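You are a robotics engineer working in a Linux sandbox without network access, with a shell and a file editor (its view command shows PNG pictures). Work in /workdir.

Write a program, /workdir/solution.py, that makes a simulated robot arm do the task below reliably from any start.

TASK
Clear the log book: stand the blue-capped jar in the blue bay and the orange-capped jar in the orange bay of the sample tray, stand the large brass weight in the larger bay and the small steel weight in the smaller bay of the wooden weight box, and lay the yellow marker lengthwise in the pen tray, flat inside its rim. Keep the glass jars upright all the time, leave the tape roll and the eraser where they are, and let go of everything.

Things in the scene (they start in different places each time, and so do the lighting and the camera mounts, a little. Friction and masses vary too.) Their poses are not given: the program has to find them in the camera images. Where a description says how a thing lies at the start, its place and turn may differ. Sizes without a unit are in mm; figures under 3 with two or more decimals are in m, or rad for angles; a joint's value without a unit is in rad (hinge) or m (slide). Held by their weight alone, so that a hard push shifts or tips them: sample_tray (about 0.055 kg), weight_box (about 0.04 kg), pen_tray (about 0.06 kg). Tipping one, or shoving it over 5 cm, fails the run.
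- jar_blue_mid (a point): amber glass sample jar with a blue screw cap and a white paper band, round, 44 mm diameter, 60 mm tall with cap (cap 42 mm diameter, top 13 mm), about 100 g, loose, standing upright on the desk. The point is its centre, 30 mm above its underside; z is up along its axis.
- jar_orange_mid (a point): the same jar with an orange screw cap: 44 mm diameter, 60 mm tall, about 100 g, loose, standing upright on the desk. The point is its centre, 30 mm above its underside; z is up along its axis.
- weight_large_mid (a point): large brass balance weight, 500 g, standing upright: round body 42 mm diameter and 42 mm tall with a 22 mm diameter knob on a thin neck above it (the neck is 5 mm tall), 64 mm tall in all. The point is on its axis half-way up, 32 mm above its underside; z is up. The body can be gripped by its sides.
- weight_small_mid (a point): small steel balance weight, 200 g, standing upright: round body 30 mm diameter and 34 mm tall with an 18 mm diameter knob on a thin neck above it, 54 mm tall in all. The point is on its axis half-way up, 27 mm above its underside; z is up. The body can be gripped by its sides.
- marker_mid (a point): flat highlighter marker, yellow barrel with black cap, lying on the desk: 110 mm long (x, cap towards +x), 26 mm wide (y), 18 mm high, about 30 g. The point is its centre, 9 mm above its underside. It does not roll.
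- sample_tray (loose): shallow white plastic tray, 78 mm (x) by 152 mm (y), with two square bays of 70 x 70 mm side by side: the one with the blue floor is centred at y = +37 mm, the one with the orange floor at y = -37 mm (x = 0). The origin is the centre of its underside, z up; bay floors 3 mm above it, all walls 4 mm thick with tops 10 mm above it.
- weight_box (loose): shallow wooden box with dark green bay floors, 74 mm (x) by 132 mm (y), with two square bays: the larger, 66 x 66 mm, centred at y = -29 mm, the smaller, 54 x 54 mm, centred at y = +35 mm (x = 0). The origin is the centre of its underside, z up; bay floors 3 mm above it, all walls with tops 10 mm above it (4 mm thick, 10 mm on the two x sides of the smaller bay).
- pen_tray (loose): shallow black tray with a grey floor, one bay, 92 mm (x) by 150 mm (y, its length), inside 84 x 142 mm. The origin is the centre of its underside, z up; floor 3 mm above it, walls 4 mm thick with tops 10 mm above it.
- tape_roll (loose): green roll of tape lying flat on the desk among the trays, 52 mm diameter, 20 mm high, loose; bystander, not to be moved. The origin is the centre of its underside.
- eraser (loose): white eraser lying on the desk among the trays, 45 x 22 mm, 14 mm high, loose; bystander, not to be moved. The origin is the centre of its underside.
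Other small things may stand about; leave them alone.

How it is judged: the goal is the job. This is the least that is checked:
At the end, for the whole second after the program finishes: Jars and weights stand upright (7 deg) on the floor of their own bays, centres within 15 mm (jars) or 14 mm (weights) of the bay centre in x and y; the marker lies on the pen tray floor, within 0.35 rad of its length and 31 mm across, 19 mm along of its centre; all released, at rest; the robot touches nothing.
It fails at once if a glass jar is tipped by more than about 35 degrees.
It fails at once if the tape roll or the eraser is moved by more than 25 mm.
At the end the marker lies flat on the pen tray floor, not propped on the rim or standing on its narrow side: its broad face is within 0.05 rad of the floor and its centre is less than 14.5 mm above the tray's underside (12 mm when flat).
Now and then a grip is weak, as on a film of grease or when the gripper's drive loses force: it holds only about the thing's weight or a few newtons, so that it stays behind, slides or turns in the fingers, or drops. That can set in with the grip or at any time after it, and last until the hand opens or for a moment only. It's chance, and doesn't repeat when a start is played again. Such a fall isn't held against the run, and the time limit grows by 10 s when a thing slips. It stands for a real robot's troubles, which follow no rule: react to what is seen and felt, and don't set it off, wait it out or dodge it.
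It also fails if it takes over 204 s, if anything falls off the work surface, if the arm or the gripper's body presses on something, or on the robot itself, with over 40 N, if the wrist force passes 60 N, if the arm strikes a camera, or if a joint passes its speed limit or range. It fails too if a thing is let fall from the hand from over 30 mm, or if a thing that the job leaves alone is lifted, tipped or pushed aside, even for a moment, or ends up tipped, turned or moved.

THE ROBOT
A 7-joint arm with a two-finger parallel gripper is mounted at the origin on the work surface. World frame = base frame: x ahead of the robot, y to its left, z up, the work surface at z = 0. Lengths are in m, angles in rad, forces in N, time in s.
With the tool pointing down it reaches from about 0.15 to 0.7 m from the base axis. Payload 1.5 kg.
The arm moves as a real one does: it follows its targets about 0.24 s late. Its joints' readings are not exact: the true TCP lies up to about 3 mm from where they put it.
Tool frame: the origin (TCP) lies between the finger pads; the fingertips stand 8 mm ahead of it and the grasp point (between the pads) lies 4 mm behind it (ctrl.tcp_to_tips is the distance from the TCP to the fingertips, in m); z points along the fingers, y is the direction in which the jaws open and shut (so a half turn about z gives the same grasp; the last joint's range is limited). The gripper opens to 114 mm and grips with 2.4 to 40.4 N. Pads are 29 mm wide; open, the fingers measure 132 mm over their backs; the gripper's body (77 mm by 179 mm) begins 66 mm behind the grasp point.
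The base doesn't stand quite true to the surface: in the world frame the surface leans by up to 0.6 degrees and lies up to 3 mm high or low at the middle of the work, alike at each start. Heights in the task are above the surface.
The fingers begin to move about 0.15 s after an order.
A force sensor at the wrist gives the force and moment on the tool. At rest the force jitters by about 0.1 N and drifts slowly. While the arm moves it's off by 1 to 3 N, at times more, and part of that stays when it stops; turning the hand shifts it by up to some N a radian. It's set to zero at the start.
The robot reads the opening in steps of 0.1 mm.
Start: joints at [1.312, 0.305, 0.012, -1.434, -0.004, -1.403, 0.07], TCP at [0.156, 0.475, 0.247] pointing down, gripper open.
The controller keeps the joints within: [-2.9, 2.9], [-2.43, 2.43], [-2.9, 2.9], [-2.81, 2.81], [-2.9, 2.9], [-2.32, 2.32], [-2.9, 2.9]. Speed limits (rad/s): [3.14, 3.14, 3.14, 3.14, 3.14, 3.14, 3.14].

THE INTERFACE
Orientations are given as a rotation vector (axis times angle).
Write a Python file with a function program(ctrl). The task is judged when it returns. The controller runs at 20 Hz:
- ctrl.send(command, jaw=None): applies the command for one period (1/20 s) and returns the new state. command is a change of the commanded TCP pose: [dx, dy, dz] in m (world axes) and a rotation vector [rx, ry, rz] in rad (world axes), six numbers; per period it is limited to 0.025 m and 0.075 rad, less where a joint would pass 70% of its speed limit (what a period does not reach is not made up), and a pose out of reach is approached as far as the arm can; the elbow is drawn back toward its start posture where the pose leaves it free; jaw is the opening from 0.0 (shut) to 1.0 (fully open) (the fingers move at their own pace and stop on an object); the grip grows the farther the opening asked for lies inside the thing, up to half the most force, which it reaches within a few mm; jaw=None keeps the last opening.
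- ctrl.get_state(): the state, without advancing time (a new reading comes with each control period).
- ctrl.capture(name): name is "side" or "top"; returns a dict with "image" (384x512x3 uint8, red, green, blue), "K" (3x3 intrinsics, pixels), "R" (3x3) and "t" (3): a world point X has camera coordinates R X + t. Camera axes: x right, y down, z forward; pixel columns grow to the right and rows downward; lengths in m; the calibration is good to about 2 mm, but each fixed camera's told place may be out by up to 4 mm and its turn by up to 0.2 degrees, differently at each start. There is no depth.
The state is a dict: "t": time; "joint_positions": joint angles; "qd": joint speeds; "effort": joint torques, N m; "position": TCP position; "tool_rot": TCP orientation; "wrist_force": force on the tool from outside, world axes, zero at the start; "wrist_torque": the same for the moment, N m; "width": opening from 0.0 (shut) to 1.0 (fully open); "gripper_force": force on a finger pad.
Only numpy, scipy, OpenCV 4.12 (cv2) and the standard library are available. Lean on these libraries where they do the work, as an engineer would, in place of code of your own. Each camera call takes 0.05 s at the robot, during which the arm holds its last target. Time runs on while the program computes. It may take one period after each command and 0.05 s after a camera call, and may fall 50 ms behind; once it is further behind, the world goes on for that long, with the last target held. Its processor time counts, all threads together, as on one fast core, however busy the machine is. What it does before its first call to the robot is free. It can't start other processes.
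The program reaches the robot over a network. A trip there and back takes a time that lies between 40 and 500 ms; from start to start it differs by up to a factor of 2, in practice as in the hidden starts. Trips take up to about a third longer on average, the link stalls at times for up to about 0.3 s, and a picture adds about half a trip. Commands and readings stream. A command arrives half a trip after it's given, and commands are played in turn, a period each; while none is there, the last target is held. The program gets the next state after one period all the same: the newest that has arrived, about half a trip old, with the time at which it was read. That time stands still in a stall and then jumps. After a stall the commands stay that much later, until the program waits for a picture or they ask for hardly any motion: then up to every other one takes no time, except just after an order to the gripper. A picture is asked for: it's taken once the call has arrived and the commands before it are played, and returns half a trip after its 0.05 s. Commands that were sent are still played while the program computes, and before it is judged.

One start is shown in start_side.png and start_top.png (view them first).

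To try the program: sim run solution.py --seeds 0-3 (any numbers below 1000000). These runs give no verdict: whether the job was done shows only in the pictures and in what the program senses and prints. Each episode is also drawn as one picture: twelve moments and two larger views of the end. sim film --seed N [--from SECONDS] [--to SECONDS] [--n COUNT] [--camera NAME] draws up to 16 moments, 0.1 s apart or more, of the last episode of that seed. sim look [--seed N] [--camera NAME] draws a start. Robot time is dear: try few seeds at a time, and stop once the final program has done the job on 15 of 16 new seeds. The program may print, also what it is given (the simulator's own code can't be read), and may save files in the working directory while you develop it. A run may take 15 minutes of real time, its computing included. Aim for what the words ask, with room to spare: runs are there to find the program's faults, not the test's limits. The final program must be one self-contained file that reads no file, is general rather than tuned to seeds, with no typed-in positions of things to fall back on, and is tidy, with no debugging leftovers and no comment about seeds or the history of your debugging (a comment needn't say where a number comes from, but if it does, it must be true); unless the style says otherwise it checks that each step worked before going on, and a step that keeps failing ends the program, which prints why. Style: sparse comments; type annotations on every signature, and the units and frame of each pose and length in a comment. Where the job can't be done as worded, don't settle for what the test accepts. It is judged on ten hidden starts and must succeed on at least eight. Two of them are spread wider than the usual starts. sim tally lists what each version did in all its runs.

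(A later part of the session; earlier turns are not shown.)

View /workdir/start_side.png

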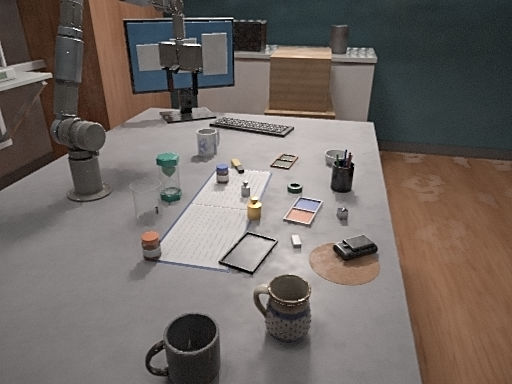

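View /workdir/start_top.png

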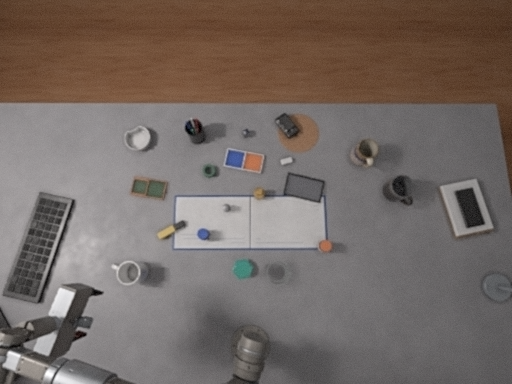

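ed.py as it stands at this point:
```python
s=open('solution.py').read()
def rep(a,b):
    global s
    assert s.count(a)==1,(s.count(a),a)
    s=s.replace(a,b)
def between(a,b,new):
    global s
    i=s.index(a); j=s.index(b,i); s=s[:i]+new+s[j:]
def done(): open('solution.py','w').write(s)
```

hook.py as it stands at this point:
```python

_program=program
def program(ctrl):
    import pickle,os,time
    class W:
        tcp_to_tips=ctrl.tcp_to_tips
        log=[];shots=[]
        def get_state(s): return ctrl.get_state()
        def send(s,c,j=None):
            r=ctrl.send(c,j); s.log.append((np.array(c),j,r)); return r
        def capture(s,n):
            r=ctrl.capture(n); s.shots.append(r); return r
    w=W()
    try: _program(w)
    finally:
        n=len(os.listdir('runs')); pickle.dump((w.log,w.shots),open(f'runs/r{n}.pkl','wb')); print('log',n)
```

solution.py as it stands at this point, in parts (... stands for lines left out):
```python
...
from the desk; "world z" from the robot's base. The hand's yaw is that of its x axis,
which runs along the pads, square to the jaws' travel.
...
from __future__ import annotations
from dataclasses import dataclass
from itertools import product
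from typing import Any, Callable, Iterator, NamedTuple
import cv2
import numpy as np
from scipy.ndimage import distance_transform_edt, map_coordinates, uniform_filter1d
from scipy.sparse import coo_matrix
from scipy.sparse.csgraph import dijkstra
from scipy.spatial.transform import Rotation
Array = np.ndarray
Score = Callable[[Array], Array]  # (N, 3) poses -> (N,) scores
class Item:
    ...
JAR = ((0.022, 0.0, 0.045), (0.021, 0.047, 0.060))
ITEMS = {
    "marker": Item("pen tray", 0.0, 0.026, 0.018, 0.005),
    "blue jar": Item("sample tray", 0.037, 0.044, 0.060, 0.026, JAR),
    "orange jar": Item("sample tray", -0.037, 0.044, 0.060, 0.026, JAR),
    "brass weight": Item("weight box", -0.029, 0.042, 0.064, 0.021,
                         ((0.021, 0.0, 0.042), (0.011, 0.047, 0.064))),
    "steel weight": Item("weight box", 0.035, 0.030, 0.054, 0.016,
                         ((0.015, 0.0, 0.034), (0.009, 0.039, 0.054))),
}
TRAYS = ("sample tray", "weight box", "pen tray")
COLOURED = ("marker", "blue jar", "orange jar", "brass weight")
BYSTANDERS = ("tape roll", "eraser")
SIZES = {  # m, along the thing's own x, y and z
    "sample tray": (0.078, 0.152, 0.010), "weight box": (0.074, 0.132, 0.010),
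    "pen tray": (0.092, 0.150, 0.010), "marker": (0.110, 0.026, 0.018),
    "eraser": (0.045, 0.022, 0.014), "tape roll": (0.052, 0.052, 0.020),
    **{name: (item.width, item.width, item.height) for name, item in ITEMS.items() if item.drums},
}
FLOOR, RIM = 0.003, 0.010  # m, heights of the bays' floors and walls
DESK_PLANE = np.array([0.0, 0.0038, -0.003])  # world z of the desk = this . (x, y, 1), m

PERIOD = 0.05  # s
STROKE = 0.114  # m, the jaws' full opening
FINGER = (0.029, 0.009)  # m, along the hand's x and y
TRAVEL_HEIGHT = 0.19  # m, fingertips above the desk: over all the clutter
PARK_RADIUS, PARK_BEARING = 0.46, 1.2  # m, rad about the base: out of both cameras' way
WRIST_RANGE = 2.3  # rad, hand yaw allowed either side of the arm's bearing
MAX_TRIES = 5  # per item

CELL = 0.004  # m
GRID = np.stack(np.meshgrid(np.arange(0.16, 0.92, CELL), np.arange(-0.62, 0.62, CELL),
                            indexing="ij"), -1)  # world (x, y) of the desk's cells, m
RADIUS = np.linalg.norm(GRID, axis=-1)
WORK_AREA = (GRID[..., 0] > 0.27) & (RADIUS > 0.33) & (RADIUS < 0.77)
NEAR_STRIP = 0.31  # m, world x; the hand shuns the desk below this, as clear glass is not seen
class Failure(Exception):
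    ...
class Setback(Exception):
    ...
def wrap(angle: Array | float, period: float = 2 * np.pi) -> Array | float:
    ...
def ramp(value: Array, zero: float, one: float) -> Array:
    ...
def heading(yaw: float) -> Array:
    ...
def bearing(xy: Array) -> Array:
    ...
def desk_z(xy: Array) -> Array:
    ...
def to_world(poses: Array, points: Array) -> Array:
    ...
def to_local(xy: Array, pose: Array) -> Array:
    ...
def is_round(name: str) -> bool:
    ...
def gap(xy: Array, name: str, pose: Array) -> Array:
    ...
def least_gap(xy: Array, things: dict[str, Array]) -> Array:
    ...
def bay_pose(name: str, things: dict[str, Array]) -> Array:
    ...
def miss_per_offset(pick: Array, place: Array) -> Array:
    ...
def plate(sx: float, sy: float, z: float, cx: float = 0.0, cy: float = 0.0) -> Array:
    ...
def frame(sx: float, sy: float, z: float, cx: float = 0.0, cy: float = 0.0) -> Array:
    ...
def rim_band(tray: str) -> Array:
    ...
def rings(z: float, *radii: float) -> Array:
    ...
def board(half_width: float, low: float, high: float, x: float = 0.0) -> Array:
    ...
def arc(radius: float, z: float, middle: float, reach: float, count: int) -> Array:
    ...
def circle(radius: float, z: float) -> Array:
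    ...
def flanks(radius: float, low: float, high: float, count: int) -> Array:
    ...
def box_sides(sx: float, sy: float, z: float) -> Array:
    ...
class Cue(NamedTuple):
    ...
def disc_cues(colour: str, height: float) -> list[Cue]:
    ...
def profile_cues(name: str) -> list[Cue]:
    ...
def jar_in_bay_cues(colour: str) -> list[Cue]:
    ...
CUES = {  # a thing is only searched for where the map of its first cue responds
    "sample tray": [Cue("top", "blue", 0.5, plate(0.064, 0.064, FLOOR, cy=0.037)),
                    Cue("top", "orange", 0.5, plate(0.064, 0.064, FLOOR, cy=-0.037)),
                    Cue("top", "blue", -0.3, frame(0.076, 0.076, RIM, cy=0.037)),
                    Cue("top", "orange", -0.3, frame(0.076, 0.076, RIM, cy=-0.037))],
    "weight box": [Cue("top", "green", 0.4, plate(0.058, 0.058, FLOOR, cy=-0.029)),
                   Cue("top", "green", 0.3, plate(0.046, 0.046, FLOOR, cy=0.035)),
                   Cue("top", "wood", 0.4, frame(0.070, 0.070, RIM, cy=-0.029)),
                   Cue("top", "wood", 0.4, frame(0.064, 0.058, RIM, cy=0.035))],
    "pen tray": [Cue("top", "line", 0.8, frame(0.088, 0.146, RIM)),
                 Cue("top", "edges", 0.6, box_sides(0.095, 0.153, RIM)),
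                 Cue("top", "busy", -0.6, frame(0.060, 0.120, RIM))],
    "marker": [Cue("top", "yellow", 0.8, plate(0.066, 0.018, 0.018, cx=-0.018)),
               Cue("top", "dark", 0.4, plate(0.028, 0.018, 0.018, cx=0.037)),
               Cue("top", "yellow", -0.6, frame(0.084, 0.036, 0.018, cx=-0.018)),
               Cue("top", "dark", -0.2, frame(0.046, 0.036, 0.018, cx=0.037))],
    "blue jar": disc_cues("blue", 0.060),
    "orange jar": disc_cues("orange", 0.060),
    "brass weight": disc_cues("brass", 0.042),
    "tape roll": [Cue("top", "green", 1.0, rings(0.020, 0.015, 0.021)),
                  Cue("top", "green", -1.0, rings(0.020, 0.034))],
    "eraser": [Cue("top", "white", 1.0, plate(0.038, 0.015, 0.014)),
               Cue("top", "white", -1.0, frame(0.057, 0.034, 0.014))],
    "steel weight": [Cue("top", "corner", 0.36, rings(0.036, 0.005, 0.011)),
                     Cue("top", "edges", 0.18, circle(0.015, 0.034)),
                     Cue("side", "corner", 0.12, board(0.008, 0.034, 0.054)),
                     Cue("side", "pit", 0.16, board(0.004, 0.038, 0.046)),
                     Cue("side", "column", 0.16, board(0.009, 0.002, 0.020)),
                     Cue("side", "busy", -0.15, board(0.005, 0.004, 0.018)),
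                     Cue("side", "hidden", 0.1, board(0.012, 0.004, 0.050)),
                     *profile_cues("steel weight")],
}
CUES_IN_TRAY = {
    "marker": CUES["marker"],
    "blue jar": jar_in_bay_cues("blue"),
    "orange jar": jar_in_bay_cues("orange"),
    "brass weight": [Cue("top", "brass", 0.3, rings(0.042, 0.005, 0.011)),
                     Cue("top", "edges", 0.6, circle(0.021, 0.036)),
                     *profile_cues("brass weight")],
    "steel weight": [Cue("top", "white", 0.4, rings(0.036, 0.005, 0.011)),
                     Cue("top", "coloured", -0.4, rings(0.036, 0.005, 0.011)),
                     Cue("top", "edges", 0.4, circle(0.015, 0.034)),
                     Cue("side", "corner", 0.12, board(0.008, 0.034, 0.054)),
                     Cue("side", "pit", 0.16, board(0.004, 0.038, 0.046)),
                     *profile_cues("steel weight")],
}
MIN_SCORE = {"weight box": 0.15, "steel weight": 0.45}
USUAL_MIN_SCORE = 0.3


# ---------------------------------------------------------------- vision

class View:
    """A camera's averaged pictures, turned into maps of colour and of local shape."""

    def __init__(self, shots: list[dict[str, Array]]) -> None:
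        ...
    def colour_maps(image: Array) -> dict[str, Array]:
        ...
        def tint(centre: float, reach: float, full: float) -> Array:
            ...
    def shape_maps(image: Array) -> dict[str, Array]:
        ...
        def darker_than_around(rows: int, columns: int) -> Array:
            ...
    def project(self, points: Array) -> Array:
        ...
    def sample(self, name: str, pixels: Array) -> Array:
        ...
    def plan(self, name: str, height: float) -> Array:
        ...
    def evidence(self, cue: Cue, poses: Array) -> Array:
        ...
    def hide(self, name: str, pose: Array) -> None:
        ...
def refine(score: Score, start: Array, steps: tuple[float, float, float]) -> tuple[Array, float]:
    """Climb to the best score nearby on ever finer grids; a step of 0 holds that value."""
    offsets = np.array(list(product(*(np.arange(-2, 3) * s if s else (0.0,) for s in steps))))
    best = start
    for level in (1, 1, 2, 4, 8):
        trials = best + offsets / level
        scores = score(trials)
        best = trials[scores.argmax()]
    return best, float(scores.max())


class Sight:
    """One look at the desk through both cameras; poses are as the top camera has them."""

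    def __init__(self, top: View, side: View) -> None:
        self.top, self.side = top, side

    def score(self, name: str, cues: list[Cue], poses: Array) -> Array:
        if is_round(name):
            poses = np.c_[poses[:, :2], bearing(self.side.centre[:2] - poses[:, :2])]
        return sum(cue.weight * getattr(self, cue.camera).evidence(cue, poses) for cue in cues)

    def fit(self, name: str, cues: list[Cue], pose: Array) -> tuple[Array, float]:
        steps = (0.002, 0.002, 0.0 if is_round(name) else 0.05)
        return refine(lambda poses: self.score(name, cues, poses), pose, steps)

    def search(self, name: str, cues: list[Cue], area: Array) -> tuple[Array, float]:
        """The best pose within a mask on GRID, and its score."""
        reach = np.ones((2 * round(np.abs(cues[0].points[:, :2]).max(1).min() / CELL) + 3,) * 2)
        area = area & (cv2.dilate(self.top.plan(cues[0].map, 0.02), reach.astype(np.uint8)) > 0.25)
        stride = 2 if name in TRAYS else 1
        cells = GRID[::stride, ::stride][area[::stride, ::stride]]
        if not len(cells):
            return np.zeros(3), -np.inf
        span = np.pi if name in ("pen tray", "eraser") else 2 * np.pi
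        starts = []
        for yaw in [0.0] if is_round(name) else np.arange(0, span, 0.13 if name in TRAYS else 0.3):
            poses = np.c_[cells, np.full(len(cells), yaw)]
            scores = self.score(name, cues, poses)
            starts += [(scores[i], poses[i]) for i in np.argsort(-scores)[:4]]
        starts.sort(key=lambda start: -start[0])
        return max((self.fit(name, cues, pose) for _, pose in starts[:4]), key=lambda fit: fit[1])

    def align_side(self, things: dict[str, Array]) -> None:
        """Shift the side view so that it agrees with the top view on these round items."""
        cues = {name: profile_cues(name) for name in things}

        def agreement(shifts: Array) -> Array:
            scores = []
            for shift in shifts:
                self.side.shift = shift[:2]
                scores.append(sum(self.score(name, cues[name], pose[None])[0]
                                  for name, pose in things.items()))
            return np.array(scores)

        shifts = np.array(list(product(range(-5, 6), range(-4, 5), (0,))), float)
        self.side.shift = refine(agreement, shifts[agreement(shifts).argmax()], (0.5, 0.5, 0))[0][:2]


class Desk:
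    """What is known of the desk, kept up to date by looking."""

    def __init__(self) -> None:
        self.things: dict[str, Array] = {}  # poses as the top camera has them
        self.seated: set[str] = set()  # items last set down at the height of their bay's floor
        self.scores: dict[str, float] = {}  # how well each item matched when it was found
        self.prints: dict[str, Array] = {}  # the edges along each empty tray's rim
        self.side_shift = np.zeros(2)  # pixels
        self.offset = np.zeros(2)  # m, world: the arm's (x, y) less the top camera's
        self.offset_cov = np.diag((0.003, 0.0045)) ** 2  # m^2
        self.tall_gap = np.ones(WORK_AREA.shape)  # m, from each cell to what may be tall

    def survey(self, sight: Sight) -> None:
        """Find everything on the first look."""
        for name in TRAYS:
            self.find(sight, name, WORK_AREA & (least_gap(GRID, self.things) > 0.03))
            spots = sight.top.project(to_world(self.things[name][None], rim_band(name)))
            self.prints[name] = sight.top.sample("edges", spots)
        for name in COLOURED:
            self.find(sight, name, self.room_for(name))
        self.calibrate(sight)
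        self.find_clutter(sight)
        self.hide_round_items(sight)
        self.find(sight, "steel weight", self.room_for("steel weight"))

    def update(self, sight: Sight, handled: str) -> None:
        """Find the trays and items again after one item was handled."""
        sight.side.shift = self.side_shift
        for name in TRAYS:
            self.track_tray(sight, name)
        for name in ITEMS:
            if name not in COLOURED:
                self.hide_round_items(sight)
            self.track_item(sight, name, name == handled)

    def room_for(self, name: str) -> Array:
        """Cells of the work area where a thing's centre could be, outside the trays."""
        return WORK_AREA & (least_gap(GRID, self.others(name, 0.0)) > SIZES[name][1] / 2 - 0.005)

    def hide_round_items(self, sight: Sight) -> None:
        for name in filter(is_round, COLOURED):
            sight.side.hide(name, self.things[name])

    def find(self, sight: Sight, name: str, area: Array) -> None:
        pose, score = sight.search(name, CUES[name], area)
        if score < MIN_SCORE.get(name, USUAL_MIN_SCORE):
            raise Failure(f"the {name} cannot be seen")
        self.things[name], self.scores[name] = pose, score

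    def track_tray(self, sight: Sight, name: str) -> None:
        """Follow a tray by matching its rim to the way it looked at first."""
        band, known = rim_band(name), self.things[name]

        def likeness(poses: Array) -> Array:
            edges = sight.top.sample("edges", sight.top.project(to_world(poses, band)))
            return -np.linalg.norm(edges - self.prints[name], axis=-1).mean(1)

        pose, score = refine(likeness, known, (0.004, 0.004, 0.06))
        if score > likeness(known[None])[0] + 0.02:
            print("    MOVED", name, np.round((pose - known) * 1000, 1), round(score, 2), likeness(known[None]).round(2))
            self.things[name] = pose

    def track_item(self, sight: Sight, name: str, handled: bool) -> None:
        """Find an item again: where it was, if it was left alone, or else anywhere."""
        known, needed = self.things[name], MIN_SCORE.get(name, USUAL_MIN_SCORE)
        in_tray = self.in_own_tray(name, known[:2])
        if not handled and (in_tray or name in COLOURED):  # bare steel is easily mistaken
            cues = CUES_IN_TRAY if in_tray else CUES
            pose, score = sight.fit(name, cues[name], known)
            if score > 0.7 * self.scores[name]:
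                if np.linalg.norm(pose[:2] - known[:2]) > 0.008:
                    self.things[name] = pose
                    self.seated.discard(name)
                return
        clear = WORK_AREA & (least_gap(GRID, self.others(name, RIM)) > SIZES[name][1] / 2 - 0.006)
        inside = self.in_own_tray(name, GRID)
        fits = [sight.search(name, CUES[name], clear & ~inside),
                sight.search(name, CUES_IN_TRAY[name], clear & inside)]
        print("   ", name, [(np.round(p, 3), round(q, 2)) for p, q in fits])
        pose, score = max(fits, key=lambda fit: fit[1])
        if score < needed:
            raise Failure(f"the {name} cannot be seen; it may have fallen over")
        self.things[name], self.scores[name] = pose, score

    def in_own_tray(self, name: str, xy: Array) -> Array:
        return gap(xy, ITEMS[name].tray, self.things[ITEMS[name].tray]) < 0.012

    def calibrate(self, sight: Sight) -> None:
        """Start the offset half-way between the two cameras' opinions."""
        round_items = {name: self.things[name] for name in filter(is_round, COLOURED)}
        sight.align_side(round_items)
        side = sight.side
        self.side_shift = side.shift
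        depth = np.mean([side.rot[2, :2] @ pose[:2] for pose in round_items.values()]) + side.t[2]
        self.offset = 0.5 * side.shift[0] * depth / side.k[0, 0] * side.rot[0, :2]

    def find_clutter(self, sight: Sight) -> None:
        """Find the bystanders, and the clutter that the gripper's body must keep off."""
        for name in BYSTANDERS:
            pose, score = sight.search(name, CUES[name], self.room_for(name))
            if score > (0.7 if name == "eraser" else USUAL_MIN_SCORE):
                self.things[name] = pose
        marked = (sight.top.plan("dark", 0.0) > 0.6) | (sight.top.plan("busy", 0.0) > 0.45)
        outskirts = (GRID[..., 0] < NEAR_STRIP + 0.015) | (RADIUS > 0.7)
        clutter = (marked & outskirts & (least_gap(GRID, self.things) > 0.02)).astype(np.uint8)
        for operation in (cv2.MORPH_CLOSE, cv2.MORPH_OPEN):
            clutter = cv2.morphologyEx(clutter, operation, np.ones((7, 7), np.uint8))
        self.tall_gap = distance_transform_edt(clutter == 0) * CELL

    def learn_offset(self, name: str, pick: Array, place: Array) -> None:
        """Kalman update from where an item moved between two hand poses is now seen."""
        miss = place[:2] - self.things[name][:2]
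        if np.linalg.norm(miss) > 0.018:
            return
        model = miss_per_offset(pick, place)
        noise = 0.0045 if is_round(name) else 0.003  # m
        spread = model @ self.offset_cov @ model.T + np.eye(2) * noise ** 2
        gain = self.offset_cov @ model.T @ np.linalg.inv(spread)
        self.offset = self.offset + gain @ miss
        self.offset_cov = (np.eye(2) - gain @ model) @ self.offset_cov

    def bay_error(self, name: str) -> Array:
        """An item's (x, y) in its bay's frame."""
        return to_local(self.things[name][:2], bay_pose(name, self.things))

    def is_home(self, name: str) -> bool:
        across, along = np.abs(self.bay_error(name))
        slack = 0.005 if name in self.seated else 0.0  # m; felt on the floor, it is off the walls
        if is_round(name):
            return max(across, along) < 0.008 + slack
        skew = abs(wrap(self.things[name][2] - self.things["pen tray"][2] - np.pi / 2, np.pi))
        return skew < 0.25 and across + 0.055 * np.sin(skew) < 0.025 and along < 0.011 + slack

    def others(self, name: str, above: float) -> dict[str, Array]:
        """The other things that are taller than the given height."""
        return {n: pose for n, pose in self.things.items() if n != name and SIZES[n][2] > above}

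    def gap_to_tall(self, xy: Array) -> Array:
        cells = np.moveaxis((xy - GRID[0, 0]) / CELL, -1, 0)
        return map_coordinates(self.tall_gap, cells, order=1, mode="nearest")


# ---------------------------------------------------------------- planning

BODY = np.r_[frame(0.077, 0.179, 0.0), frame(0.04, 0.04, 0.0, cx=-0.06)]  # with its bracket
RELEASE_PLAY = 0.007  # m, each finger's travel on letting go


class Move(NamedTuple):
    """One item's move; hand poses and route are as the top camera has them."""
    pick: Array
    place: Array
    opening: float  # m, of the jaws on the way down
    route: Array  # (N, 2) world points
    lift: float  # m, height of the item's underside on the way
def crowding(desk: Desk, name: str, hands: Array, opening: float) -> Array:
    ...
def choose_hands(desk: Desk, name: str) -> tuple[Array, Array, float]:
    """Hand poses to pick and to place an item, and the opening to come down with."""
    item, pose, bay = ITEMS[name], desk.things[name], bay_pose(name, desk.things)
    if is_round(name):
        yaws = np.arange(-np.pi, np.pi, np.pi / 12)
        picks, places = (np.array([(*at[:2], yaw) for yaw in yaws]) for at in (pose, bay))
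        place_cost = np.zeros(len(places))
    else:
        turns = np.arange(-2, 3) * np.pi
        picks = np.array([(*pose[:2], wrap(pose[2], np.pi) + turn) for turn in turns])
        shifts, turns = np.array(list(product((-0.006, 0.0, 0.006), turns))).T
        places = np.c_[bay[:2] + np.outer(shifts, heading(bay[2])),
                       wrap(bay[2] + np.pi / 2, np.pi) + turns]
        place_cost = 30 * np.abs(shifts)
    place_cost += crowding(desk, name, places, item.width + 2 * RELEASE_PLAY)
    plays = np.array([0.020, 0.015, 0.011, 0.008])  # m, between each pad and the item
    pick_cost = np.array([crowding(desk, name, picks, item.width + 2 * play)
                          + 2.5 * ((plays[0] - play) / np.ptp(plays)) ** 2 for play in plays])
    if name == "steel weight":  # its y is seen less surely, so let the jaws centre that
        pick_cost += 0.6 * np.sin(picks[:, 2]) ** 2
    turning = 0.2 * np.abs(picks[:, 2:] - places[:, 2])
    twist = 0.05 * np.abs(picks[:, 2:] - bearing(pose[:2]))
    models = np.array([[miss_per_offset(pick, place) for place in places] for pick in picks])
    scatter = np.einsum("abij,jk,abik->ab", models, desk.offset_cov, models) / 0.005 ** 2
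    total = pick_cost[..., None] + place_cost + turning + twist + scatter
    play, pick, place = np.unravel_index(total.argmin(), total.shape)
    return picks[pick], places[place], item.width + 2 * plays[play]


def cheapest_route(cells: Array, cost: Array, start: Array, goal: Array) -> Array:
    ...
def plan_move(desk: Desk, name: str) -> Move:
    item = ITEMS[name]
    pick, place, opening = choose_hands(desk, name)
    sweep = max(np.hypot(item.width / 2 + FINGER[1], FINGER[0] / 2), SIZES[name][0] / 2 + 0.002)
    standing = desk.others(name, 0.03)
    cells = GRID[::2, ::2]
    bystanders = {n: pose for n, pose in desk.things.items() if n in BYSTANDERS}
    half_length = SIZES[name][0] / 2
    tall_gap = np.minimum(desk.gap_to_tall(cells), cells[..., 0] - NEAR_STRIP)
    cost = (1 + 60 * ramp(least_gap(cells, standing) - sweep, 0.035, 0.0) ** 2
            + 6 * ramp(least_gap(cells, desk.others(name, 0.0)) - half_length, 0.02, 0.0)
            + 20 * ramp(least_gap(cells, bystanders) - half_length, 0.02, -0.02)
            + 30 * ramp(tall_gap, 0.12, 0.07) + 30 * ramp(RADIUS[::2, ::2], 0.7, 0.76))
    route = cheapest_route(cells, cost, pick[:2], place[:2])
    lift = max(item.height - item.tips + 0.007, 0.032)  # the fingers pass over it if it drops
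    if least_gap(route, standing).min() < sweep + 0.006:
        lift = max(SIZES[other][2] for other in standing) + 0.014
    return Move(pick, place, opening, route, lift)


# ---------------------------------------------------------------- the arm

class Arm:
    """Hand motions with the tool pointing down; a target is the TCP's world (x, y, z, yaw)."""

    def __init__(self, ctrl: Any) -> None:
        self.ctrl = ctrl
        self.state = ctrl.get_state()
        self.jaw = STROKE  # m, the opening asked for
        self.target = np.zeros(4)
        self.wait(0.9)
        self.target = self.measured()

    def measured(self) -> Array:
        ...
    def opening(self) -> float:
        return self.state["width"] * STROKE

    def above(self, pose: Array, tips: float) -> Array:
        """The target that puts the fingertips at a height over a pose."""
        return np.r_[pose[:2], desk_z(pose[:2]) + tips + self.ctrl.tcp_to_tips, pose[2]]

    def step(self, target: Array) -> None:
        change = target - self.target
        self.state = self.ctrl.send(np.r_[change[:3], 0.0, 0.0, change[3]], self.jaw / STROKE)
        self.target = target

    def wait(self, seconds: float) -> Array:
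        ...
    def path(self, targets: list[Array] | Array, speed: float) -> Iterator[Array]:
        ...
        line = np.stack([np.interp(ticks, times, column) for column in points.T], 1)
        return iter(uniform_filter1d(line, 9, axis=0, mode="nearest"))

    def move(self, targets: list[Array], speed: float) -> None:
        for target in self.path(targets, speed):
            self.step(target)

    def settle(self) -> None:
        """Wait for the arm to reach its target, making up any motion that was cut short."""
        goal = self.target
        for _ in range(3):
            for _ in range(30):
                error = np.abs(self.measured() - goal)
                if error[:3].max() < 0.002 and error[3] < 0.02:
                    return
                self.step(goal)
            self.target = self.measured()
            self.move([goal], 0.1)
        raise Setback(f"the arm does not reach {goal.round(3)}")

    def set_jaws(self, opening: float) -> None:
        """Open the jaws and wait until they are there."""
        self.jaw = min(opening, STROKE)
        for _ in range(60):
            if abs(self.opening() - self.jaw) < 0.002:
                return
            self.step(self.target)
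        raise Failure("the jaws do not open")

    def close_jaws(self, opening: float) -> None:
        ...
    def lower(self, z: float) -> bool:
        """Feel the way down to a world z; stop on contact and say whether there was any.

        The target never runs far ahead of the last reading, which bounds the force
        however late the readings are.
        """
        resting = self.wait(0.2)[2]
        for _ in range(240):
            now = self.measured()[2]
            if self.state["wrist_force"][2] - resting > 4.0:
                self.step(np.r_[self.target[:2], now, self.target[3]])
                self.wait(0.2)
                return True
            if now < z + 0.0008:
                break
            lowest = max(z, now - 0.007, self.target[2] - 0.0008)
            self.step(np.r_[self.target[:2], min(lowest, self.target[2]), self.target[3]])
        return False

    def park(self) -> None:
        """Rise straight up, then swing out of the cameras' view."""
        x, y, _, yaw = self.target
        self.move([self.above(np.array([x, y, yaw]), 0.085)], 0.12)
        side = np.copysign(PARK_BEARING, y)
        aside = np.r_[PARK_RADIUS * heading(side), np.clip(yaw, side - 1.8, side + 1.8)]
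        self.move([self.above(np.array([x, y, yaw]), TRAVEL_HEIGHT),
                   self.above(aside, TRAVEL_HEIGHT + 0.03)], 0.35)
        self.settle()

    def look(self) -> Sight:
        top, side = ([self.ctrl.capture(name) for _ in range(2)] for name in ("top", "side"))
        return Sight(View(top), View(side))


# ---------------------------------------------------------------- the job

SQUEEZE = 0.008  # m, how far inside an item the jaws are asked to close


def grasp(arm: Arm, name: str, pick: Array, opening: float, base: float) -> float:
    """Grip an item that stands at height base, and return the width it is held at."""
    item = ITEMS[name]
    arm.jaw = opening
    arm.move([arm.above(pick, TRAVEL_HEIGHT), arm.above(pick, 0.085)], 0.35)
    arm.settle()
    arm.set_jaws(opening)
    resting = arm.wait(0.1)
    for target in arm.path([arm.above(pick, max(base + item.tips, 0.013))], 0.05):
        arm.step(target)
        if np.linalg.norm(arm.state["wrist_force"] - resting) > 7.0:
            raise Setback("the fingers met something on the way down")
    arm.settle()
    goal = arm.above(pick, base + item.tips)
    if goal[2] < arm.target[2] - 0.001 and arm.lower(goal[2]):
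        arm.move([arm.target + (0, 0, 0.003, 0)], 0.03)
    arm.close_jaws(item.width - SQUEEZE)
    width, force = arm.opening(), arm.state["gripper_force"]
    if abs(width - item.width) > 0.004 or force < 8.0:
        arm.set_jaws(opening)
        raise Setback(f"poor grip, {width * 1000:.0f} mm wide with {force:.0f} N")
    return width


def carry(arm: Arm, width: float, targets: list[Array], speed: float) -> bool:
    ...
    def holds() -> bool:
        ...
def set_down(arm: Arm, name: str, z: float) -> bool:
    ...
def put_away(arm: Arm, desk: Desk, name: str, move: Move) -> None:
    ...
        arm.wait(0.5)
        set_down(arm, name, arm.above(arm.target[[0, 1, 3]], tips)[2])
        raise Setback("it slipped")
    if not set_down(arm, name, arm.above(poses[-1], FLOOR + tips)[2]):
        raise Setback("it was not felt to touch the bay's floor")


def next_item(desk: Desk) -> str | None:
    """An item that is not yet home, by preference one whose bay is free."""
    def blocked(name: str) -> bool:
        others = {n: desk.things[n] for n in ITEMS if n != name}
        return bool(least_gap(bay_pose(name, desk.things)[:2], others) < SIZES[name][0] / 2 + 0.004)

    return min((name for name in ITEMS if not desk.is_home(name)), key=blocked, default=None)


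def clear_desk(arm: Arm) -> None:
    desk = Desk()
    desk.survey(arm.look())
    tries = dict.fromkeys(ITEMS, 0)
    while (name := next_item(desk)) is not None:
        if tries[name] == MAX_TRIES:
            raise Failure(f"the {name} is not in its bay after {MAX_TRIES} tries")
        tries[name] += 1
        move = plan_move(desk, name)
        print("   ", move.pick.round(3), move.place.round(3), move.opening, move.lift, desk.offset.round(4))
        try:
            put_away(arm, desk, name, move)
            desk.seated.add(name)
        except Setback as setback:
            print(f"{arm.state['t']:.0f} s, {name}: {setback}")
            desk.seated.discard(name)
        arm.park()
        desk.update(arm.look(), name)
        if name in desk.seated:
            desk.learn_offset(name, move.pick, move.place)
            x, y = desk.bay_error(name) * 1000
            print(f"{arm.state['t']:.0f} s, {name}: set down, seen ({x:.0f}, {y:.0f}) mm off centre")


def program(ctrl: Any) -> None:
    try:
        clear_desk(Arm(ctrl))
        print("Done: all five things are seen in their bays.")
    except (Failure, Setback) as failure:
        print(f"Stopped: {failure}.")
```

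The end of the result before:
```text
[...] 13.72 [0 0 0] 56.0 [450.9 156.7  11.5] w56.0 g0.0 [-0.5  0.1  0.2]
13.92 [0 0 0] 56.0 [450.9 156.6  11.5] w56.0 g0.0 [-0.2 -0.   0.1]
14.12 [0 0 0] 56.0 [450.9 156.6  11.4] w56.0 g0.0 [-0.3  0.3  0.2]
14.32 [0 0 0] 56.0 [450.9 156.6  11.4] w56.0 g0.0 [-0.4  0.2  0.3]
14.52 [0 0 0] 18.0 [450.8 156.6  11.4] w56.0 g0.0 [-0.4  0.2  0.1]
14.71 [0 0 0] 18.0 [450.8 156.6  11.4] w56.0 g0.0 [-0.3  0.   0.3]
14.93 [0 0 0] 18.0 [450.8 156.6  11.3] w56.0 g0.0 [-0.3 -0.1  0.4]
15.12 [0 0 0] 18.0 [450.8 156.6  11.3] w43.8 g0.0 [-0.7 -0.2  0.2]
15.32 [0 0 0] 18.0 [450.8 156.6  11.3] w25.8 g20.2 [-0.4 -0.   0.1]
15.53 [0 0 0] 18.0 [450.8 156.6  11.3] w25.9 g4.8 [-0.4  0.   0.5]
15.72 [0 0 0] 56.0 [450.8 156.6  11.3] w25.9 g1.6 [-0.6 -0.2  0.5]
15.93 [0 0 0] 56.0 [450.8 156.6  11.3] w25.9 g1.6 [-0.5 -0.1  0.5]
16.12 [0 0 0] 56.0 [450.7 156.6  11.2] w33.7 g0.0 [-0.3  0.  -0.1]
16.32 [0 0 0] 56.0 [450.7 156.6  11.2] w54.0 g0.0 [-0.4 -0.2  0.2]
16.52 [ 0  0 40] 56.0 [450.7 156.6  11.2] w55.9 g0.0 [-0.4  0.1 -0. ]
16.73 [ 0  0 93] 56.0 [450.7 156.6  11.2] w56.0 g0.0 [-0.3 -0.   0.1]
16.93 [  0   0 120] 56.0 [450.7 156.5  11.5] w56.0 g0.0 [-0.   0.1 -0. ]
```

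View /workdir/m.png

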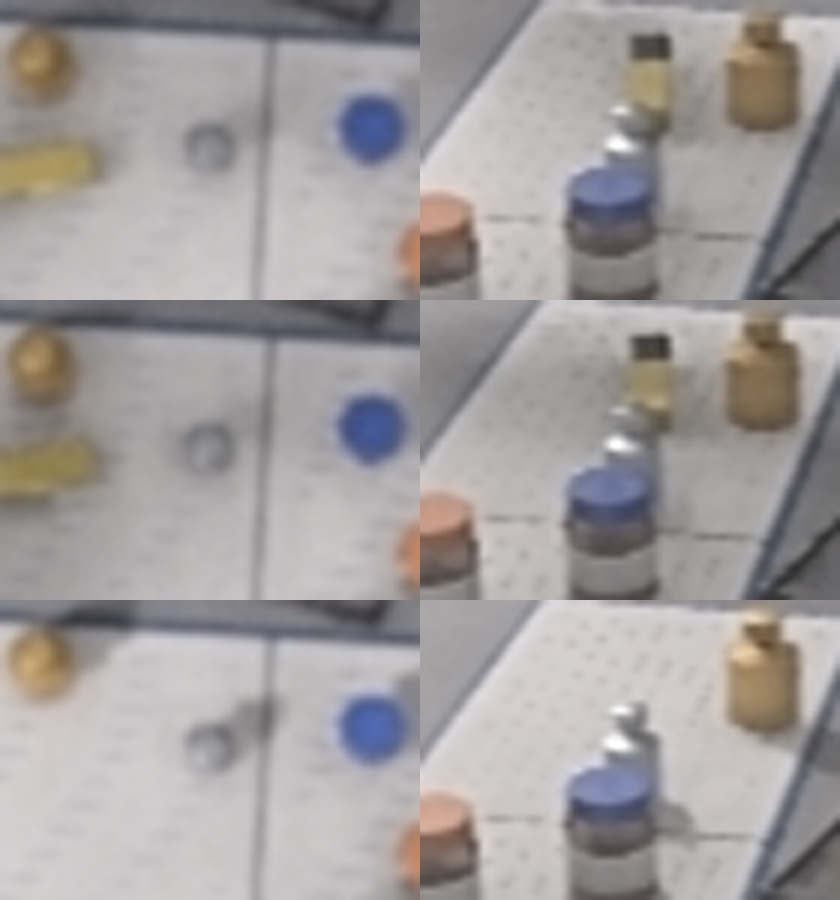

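```bash
cd /workdir; python3 - <<'E'
from ed import *
# perception thresholds
rep('''MIN_SCORE = {"weight box": 0.15, "steel weight": 0.45}
USUAL_MIN_SCORE = 0.3
''','''MIN_SCORE = {**dict.fromkeys(CUES, 0.3), "weight box": 0.15, "eraser": 0.7, "steel weight": 0.5}
MIN_SCORE_IN_TRAY = {**dict.fromkeys(ITEMS, 0.5), "marker": 0.3}
''')
between('    def survey(self','    def room_for(','''    def survey(self, sight: Sight) -> None:
        """Find everything on the first look."""
        for name in TRAYS:
            self.find(sight, name)
            spots = sight.top.project(to_world(self.things[name][None], rim_band(name)))
            self.prints[name] = sight.top.sample("edges", spots)
        for name in COLOURED:
            self.find(sight, name)
        self.calibrate(sight)
        self.find_clutter(sight)
        self.find_steel(sight)

    def update(self, sight: Sight, handled: str) -> None:
        """Find the trays and items again after one item was handled."""
        sight.side.shift = self.side_shift
        for name in TRAYS:
            self.track_tray(sight, name)
        for name in COLOURED:
            self.track_item(sight, name, name == handled)
        if handled == STEEL or self.in_own_tray(STEEL, self.things[STEEL][:2]):
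            self.hide_round_items(sight)
            self.track_item(sight, STEEL, handled == STEEL)
        else:
            self.find_steel(sight)

''')
between('    def find(self','    def track_tray(','''    def find(self, sight: Sight, name: str) -> None:
        pose, score = sight.search(name, CUES[name], self.room_for(name))
        if score < MIN_SCORE[name]:
            raise Failure(f"the {name} cannot be seen")
        self.things[name], self.scores[name] = pose, score

    def find_steel(self, sight: Sight) -> None:
        """Take the best guess: the grey weight may be half hidden until the rest are moved."""
        self.hide_round_items(sight)
        self.things[STEEL], self.scores[STEEL] = sight.search(STEEL, CUES[STEEL], self.room_for(STEEL))
        print("    steel", self.things[STEEL].round(3), round(self.scores[STEEL], 2))

''')
between('        known, needed = self.things[name]','    def in_own_tray(','''        known = self.things[name]
        if not handled:
            cues = CUES_IN_TRAY if self.in_own_tray(name, known[:2]) else CUES
            pose, score = sight.fit(name, cues[name], known)
            if score > 0.65 * self.scores[name] and np.linalg.norm(pose[:2] - known[:2]) < 0.011:
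                return
        clear = WORK_AREA & (least_gap(GRID, self.others(name, RIM)) > SIZES[name][1] / 2 - 0.006)
        inside = self.in_own_tray(name, GRID)
        fits = [(*sight.search(name, CUES[name], clear & ~inside), MIN_SCORE[name]),
                (*sight.search(name, CUES_IN_TRAY[name], clear & inside), MIN_SCORE_IN_TRAY[name])]
        print("   ", name, [(np.round(p, 3), round(q, 2)) for p, q, _ in fits])
        pose, score, needed = max(fits, key=lambda fit: fit[1] - fit[2])
        if score < needed:
            raise Failure(f"the {name} cannot be seen; it may have fallen over")
        if not handled and np.linalg.norm(pose[:2] - known[:2]) < 0.011:
            return
        self.things[name], self.scores[name] = pose, score
        self.seated.discard(name)

''')
rep('''score > (0.7 if name == "eraser" else USUAL_MIN_SCORE)''','score > MIN_SCORE[name]')
rep('''BYSTANDERS = (''','''STEEL = "steel weight"
BYSTANDERS = (''')
rep('''        slack = 0.005 if name in self.seated else 0.0  # m; felt on the floor, it is off the walls
        if is_round(name):
            return max(across, along) < 0.008 + slack
''','''        if is_round(name):  # felt on the floor, it is known to stand clear of the walls
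            return max(across, along) < (0.013 if name in self.seated else 0.008)
''')
rep('''        return skew < 0.25 and across + 0.055 * np.sin(skew) < 0.025 and along < 0.011 + slack
''','''        inside = across + SIZES[name][0] / 2 * np.sin(skew) < 0.028 and along < 0.016
        return name in self.seated and skew < 0.25 and inside  # only touch shows that it lies flat
''')
# planning
rep('''    lift: float  # m, height''','''    clear: Array  # (N,) whether the item could be set down at each of them
    lift: float  # m, height''')
between('    if least_gap(route, standing).min()','\n\n# ---------------------------------------------------------------- the arm','''    unsure = name != STEEL and desk.scores[STEEL] < 0.6
    if unsure or least_gap(route, standing).min() < sweep + 0.006:
        lift = max(SIZES[other][2] for other in standing) + 0.014
    clear = least_gap(route, desk.others(name, 0.0)) > half_length + 0.008
    clear[[0, -1]] = True
    return Move(pick, place, opening, route, clear, lift)
''')
rep('if name == "steel weight":  # its y','if name == STEEL:  # its y')
# arm
rep('''        self.wait(0.9)
        self.target = self.measured()
''','''        self.move([np.array([-0.01, 0.01, 0.01, 0.0])], 0.1)  # the reading finds the command
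        self.wait(1.2)
        self.target = np.zeros(4)
        self.target = self.measured()
''')
rep('''        self.target = np.zeros(4)
        self.target = self.measured()
''','''        self.target = self.measured()
''')
rep('''    def step(self''','''    def overhead(self, pose: Array) -> Array:
        """A target at travel height over a pose, drawn in where the arm would be stretched."""
        scale = min(1.0, 0.63 / np.linalg.norm(pose[:2]))
        return self.above(pose * (scale, scale, 1.0), TRAVEL_HEIGHT)

    def step(self''')
between('    def settle(self','    def set_jaws','''    def settle(self) -> bool:
        """Wait for the arm to arrive, making up motion that was cut short; say if it did."""
        goal = self.target
        for _ in range(3):
            for _ in range(30):
                error = np.abs(self.measured() - goal)
                if error[:3].max() < 0.002 and error[3] < 0.02:
                    return True
                self.step(goal)
            print("    RESYNC", (self.measured() - goal).round(4))
            self.target = self.measured()
            self.move([goal], 0.1)
        self.wait(0.8)
        return bool(np.linalg.norm((self.measured() - goal)[:3]) < 0.005)

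''')
between('        resting = self.wait(0.2)[2]','    def look(','''        resting = self.wait(0.2)[2]
        for _ in range(300):
            now = self.measured()[2]
            enough = 2.0 if now < z + 0.012 else 5.0  # N; contact higher up is not expected
            touched = self.state["wrist_force"][2] - resting > enough
            if touched or now < z + 0.001:
                self.step(np.r_[self.target[:2], now if touched else z, self.target[3]])
                self.wait(0.2)
                return touched
            lowest = max(z - 0.002, now - 0.008, self.target[2] - 0.0009)
            self.step(np.r_[self.target[:2], min(lowest, self.target[2]), self.target[3]])
        raise Failure("the hand does not come down")

    def park(self) -> None:
        """Rise straight up, then swing out of the cameras' view."""
        here = self.target[[0, 1, 3]]
        if self.target[2] < self.above(here, HOVER_HEIGHT)[2]:
            self.move([self.above(here, HOVER_HEIGHT)], 0.12)
        side = np.copysign(PARK_BEARING, here[1])
        aside = np.r_[PARK_RADIUS * heading(side), np.clip(here[2], side - 1.8, side + 1.8)]
        self.move([self.overhead(here), self.above(aside, TRAVEL_HEIGHT + 0.03)], 0.35)
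        if not self.settle():
            raise Failure("the arm does not get out of the cameras' way")

''')
rep('''TRAVEL_HEIGHT = ''','''HOVER_HEIGHT = 0.085  # m, fingertips above the desk: over all the items
TRAVEL_HEIGHT = ''')
between('def grasp(','def next_item','''def reach_down(arm: Arm, pick: Array, opening: float, tips: float) -> None:
    """Bring the open fingers down to a height at a hand pose."""
    arm.jaw = opening
    arm.move([arm.overhead(pick), arm.above(pick, HOVER_HEIGHT)], 0.35)
    if not arm.settle():
        raise Setback("it is out of reach")
    arm.set_jaws(opening)
    resting = arm.wait(0.1)
    for target in arm.path([arm.above(pick, max(tips, 0.013))], 0.05):
        arm.step(target)
        if np.linalg.norm(arm.state["wrist_force"] - resting) > 7.0:
            raise Setback("the fingers met something on the way down")
    if not arm.settle():
        raise Setback("the fingers did not get down beside it")
    goal = arm.above(pick, tips)
    if goal[2] < arm.target[2] - 0.001 and arm.lower(goal[2]):  # the desk may be this close
        arm.move([arm.target + (0, 0, 0.003, 0)], 0.03)
        arm.settle()


def grip(arm: Arm, item: Item, opening: float) -> float:
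    """Close on an item and return the width at which it is firmly held."""
    for _ in range(2):
        arm.close_jaws(item.width - SQUEEZE)
        width, force = arm.opening(), arm.state["gripper_force"]
        if abs(width - item.width) < 0.004 and force > FIRM_GRIP:
            return width
        complaint = f"poor grip, {width * 1000:.0f} mm wide with {force:.0f} N"
        arm.set_jaws(opening)
    raise Setback(complaint)


def carry(arm: Arm, width: float, targets: Array, speed: float) -> bool:
    """Follow the targets while the grip lasts, and say whether the item got there."""
    def holds() -> bool:
        return abs(arm.opening() - width) < 0.0012 and arm.state["gripper_force"] > FIRM_GRIP

    for target in arm.path(targets, speed):
        arm.step(target)
        if not holds():
            return False
    return arm.settle() and holds()


def in_hand(arm: Arm) -> bool:
    return arm.opening() > arm.jaw + 0.001


def set_down(arm: Arm, item: Item, z: float) -> bool:
    """Lower the item until it stands and let go; say whether that was felt at world z."""
    touched = in_hand(arm) and arm.lower(z - 0.005)
    error = arm.measured()[2] - z
    print(f"    touched {touched} {error * 1000:.1f} w {arm.opening()*1000:.1f}")
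    arm.set_jaws(item.width + 2 * RELEASE_PLAY)
    return touched and error < 0.004


def go_to_clear_spot(arm: Arm, targets: Array, clear: Array) -> None:
    """With a failing grip, move along the route to the nearest place to set an item down."""
    here = np.linalg.norm(targets[:, :2] - arm.target[:2], axis=1).argmin()
    spots = np.flatnonzero(clear)
    spot = spots[np.abs(spots - here).argmin()]
    if spot != here and in_hand(arm):
        for target in arm.path(targets[np.linspace(here, spot, abs(spot - here) + 1, dtype=int)], 0.1):
            arm.step(target)
            if not in_hand(arm):
                break
    arm.wait(0.7)


def put_away(arm: Arm, desk: Desk, name: str, move: Move) -> None:
    """Move an item to its bay and feel it stand on the floor, or raise a Setback."""
    item, offset = ITEMS[name], np.r_[desk.offset, 0.0]
    in_tray = least_gap(move.pick[:2], {tray: desk.things[tray] for tray in TRAYS}) < 0
    base = FLOOR if in_tray else 0.0
    reach_down(arm, move.pick + offset, move.opening, base + item.tips)
    width = grip(arm, item, move.opening)
    tips = arm.measured()[2] - arm.above(move.pick + offset, base)[2]  # m above its underside
    poses = np.c_[move.route, np.linspace(move.pick[2], move.place[2], len(move.route))] + offset
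    targets = np.array([arm.above(pose, move.lift + tips) for pose in poses])
    if not (carry(arm, width, targets[:1], 0.06) and carry(arm, width, targets[1:], 0.13)):
        state = f"{arm.opening() * 1000:.1f} mm wide with {arm.state['gripper_force']:.0f} N"
        go_to_clear_spot(arm, targets, move.clear)
        set_down(arm, item, arm.above(arm.target[[0, 1, 3]], tips)[2])
        raise Setback(f"the carry was broken off, with the grip {state}")
    if not set_down(arm, item, arm.above(poses[-1], FLOOR + tips)[2]):
        raise Setback("it was not felt to land at the height of the bay's floor")


''')
rep('''asked to close
''','''asked to close
FIRM_GRIP = 7.0  # N on a pad
''')
between('        tries[name] += 1','def program','''        if name == STEEL and desk.scores[name] < MIN_SCORE[name]:
            raise Failure(f"the {name} cannot be seen")
        tries[name] += 1
        move = plan_move(desk, name)
        print("   ", move.pick.round(3), move.place.round(3), round(move.opening, 3), round(move.lift, 3), desk.offset.round(4))
        try:
            put_away(arm, desk, name, move)
            landed = True
        except Setback as setback:
            print(f"{arm.state['t']:.0f} s, {name}: {setback}")
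            landed = False
        arm.park()
        desk.update(arm.look(), name)
        if landed:
            desk.seated.add(name)
            desk.learn_offset(name, move.pick, move.place)
        x, y = desk.bay_error(name) * 1000
        print(f"{arm.state['t']:.0f} s, {name}: seen ({x:.0f}, {y:.0f}) mm from its bay's centre")


''')
rep('except (Failure, Setback) as failure','except Failure as failure')
done()
E
cat solution.py hook.py > dbg.py
# fault-injection harness (development only): loosen the jaws in mid-carry
python3 - <<'E'
h=open('hook.py').read().replace("r=ctrl.send(c,j);","""st=ctrl.get_state()
            if j*.114>.039 or st['width']*.114-j*.114>.02: s.n=0; s.on=False
            elif st['gripper_force']>7 and np.hypot(c[0],c[1])>.003: s.n+=1
            key=round(j*114)
            if s.n==s.plan.get(key,[-1])[0] and not s.on:
                s.plan[key]=s.plan[key][1:]+[-1]; s.on=True; s.t0=st['t']; s.w=st['width']; print('INJECT',key,round(st['t'],1),st['position'].round(3))
            r=ctrl.send(c,(s.w+.002/.114 if s.on and st['t']<s.t0+.2 else j));""").replace("log=[];","n=0;on=False;plan={18:[14],36:[20],34:[16],22:[18]};log=[];")
open('inj.py','w').write(open('solution.py').read()+h)
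E
sim run inj.py --seeds 6,18 || sim run inj.py --seeds 18
```

```text
seed 6: ran (65.97 s, 2.0 s of it while the program computed)
  peaks (forces smoothed over 0.04 s; joint_speed as a share of its limit): {'wrist_N': 11.57, 'joint_speed': 0.27}
  printed:
        steel [ 0.548 -0.108  0.   ] 0.7
        [0.522 0.061 0.606] [ 0.718 -0.008  1.775] 0.056 0.078 [0.003  0.0007]
    INJECT 18 16.1 [0.537 0.048 0.091]
        touched False 75.3 w 18.0
    18 s, marker: the carry was broken off, with the grip 27.1 mm wide with 0 N
        marker [(array([ 0.627, -0.03 ,  1.056]), 0.64), (array([0., 0., 0.]), -inf)]
        steel [ 0.548 -0.109  0.   ] 0.73
    22 s, marker: seen (-93, -2) mm from its bay's centre
        [ 0.627 -0.03   1.056] [ 0.718 -0.008  1.775] 0.056 0.032 [0.003  0.0007]
        touched True -0.6 w 25.8
        marker [(array([0.474, 0.13 , 1.069]), 0.19), (array([ 0.72 , -0.01 ,  1.787]), 0.67)]
        steel [ 0.548 -0.109  0.   ] 0.73
    45 s, marker: seen (2, -2) mm from its bay's centre
        [0.457 0.23  1.571] [0.595 0.259 1.571] 0.084 0.041 [0.0017 0.0005]
    INJECT 36 56.9 [0.502 0.258 0.074]
        touched False 41.2 w 36.0
    59 s, blue jar: the carry was broken off, with the grip 44.7 mm wide with 0 N
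        MOVED sample tray [  2.5  -1.  -37.5] -0.28 [-0.34]
        blue jar [(array([0., 0., 0.]), -inf), (array([0.581, 0.259, 0.   ]), 0.3)]
    Stopped: the blue jar cannot be seen; it may have fallen over.
    log 8
seed 18: ran (177.16 s, 3.58 s of it while the program computed)
  peaks (forces smoothed over 0.04 s; joint_speed as a share of its limit): {'wrist_N': 11.3, 'joint_speed': 0.59}
  printed:
        steel [ 0.493 -0.138  0.   ] 0.79
        [ 0.388 -0.191 -1.879] [ 0.703 -0.028 -1.43 ] 0.066 0.032 [0.0006 0.0001]
    INJECT 18 16.0 [ 0.415 -0.204  0.042]
        touched False 31.4 w 18.0
    18 s, marker: the carry was broken off, with the grip 25.9 mm wide with 2 N
        marker [(array([ 0.466, -0.243,  1.288]), 0.77), (array([0., 0., 0.]), -inf)]
        steel [ 0.494 -0.138  0.   ] 0.82
    21 s, marker: seen (-265, -180) mm from its bay's centre
        [ 0.466 -0.243 -1.854] [ 0.703 -0.028 -1.43 ] 0.066 0.032 [0.0006 0.0001]
        touched True -0.1 w 25.8
        marker [(array([ 0.759, -0.174,  5.362]), 0.3), (array([ 0.704, -0.03 ,  1.744]), 0.72)]
        steel [ 0.493 -0.137  0.   ] 0.77
    42 s, marker: seen (0, -2) mm from its bay's centre
        [0.481 0.076 1.571] [ 0.588 -0.169  1.571] 0.084 0.041 [0.0001 0.0003]
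    INJECT 36 53.7 [0.527 0.03  0.072]
        touched False 41.1 w 36.0
    55 s, blue jar: the carry was broken off, with the grip 43.8 mm wide with 2 N
        blue jar [(array([ 0.602, -0.019,  0.   ]), 0.74), (array([ 0.588, -0.167,  0.   ]), 0.28)]
        steel [ 0.494 -0.138  0.   ] 0.77
    59 s, blue jar: seen (-21, 149) mm from its bay's centre
        [ 0.602 -0.019 -1.571] [ 0.588 -0.169 -1.571] 0.084 0.041 [0.0001 0.0003]
        touched True -0.2 w 43.2
        blue jar [(array([0., 0., 0.]), -inf), (array([ 0.588, -0.165,  0.   ]), 0.86)]
        steel [ 0.493 -0.137  0.   ] 0.77
    78 s, blue jar: seen (-1, 4) mm from its bay's centre
        [ 0.435 -0.034 -1.571] [ 0.571 -0.241 -1.571] 0.084 0.041 [0.0001 0.0003]
        touched True -0.5 w 43.4
        orange jar [(array([ 0.745, -0.208,  0.   ]), 0.16), (array([ 0.57 , -0.239,  0.   ]), 0.84)]
        steel [ 0.494 -0.138  0.   ] 0.79
    98 s, orange jar: seen (-2, 2) mm from its bay's centre
        [0.454 0.194 1.571] [0.586 0.326 1.571] 0.082 0.05 [0.0003 0.0003]
    INJECT 34 110.0 [0.483 0.22  0.077]
        touched False 50.8 w 34.1
    112 s, brass weight: the carry was broken off, with the grip 42.1 mm wide with 3 N
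        brass weight [(array([0.526, 0.247, 0.   ]), 0.61), (array([0.577, 0.39 , 0.   ]), 0.27)]
        steel [ 0.494 -0.138  0.   ] 0.8
    115 s, brass weight: seen (-65, -75) mm from its bay's centre
        [0.526 0.247 1.571] [0.586 0.326 1.571] 0.082 0.05 [0.0003 0.0003]
        touched True -0.1 w 41.6
        brass weight [(array([ 0.696, -0.068,  0.   ]), 0.35), (array([0.589, 0.331, 0.   ]), 0.8)]
        steel [ 0.493 -0.137  0.   ] 0.8
    134 s, brass weight: seen (4, 4) mm from its bay's centre
        [ 0.493 -0.137 -0.785] [ 0.581  0.39  -1.309] 0.07 0.045 [-0.0002  0.0004]
    INJECT 22 145.1 [ 0.508 -0.088  0.064]
        touched False 45.1 w 22.0
    147 s, steel weight: the carry was broken off, with the grip 29.8 mm wide with 0 N
        steel weight [(array([ 0.507, -0.033,  0.   ]), 0.92), (array([0.574, 0.374, 0.   ]), 0.13)]
    150 s, steel weight: seen (-104, -417) mm from its bay's centre
        [ 0.507 -0.033 -0.785] [ 0.581  0.39  -1.309] 0.07 0.045 [-0.0002  0.0004]
        touched True -0.2 w 29.3
        steel weight [(array([ 0.708, -0.091,  0.   ]), 0.51), (array([0.586, 0.395, 0.   ]), 0.61)]
    174 s, steel weight: seen (5, 4) mm from its bay's centre
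    Done: all five things are seen in their bays.
    log 9
seed 6 drawn, picture: /workdir/pics/film_31_6.png
seed 18 drawn, picture: /workdir/pics/film_31_18.png
2 run
```

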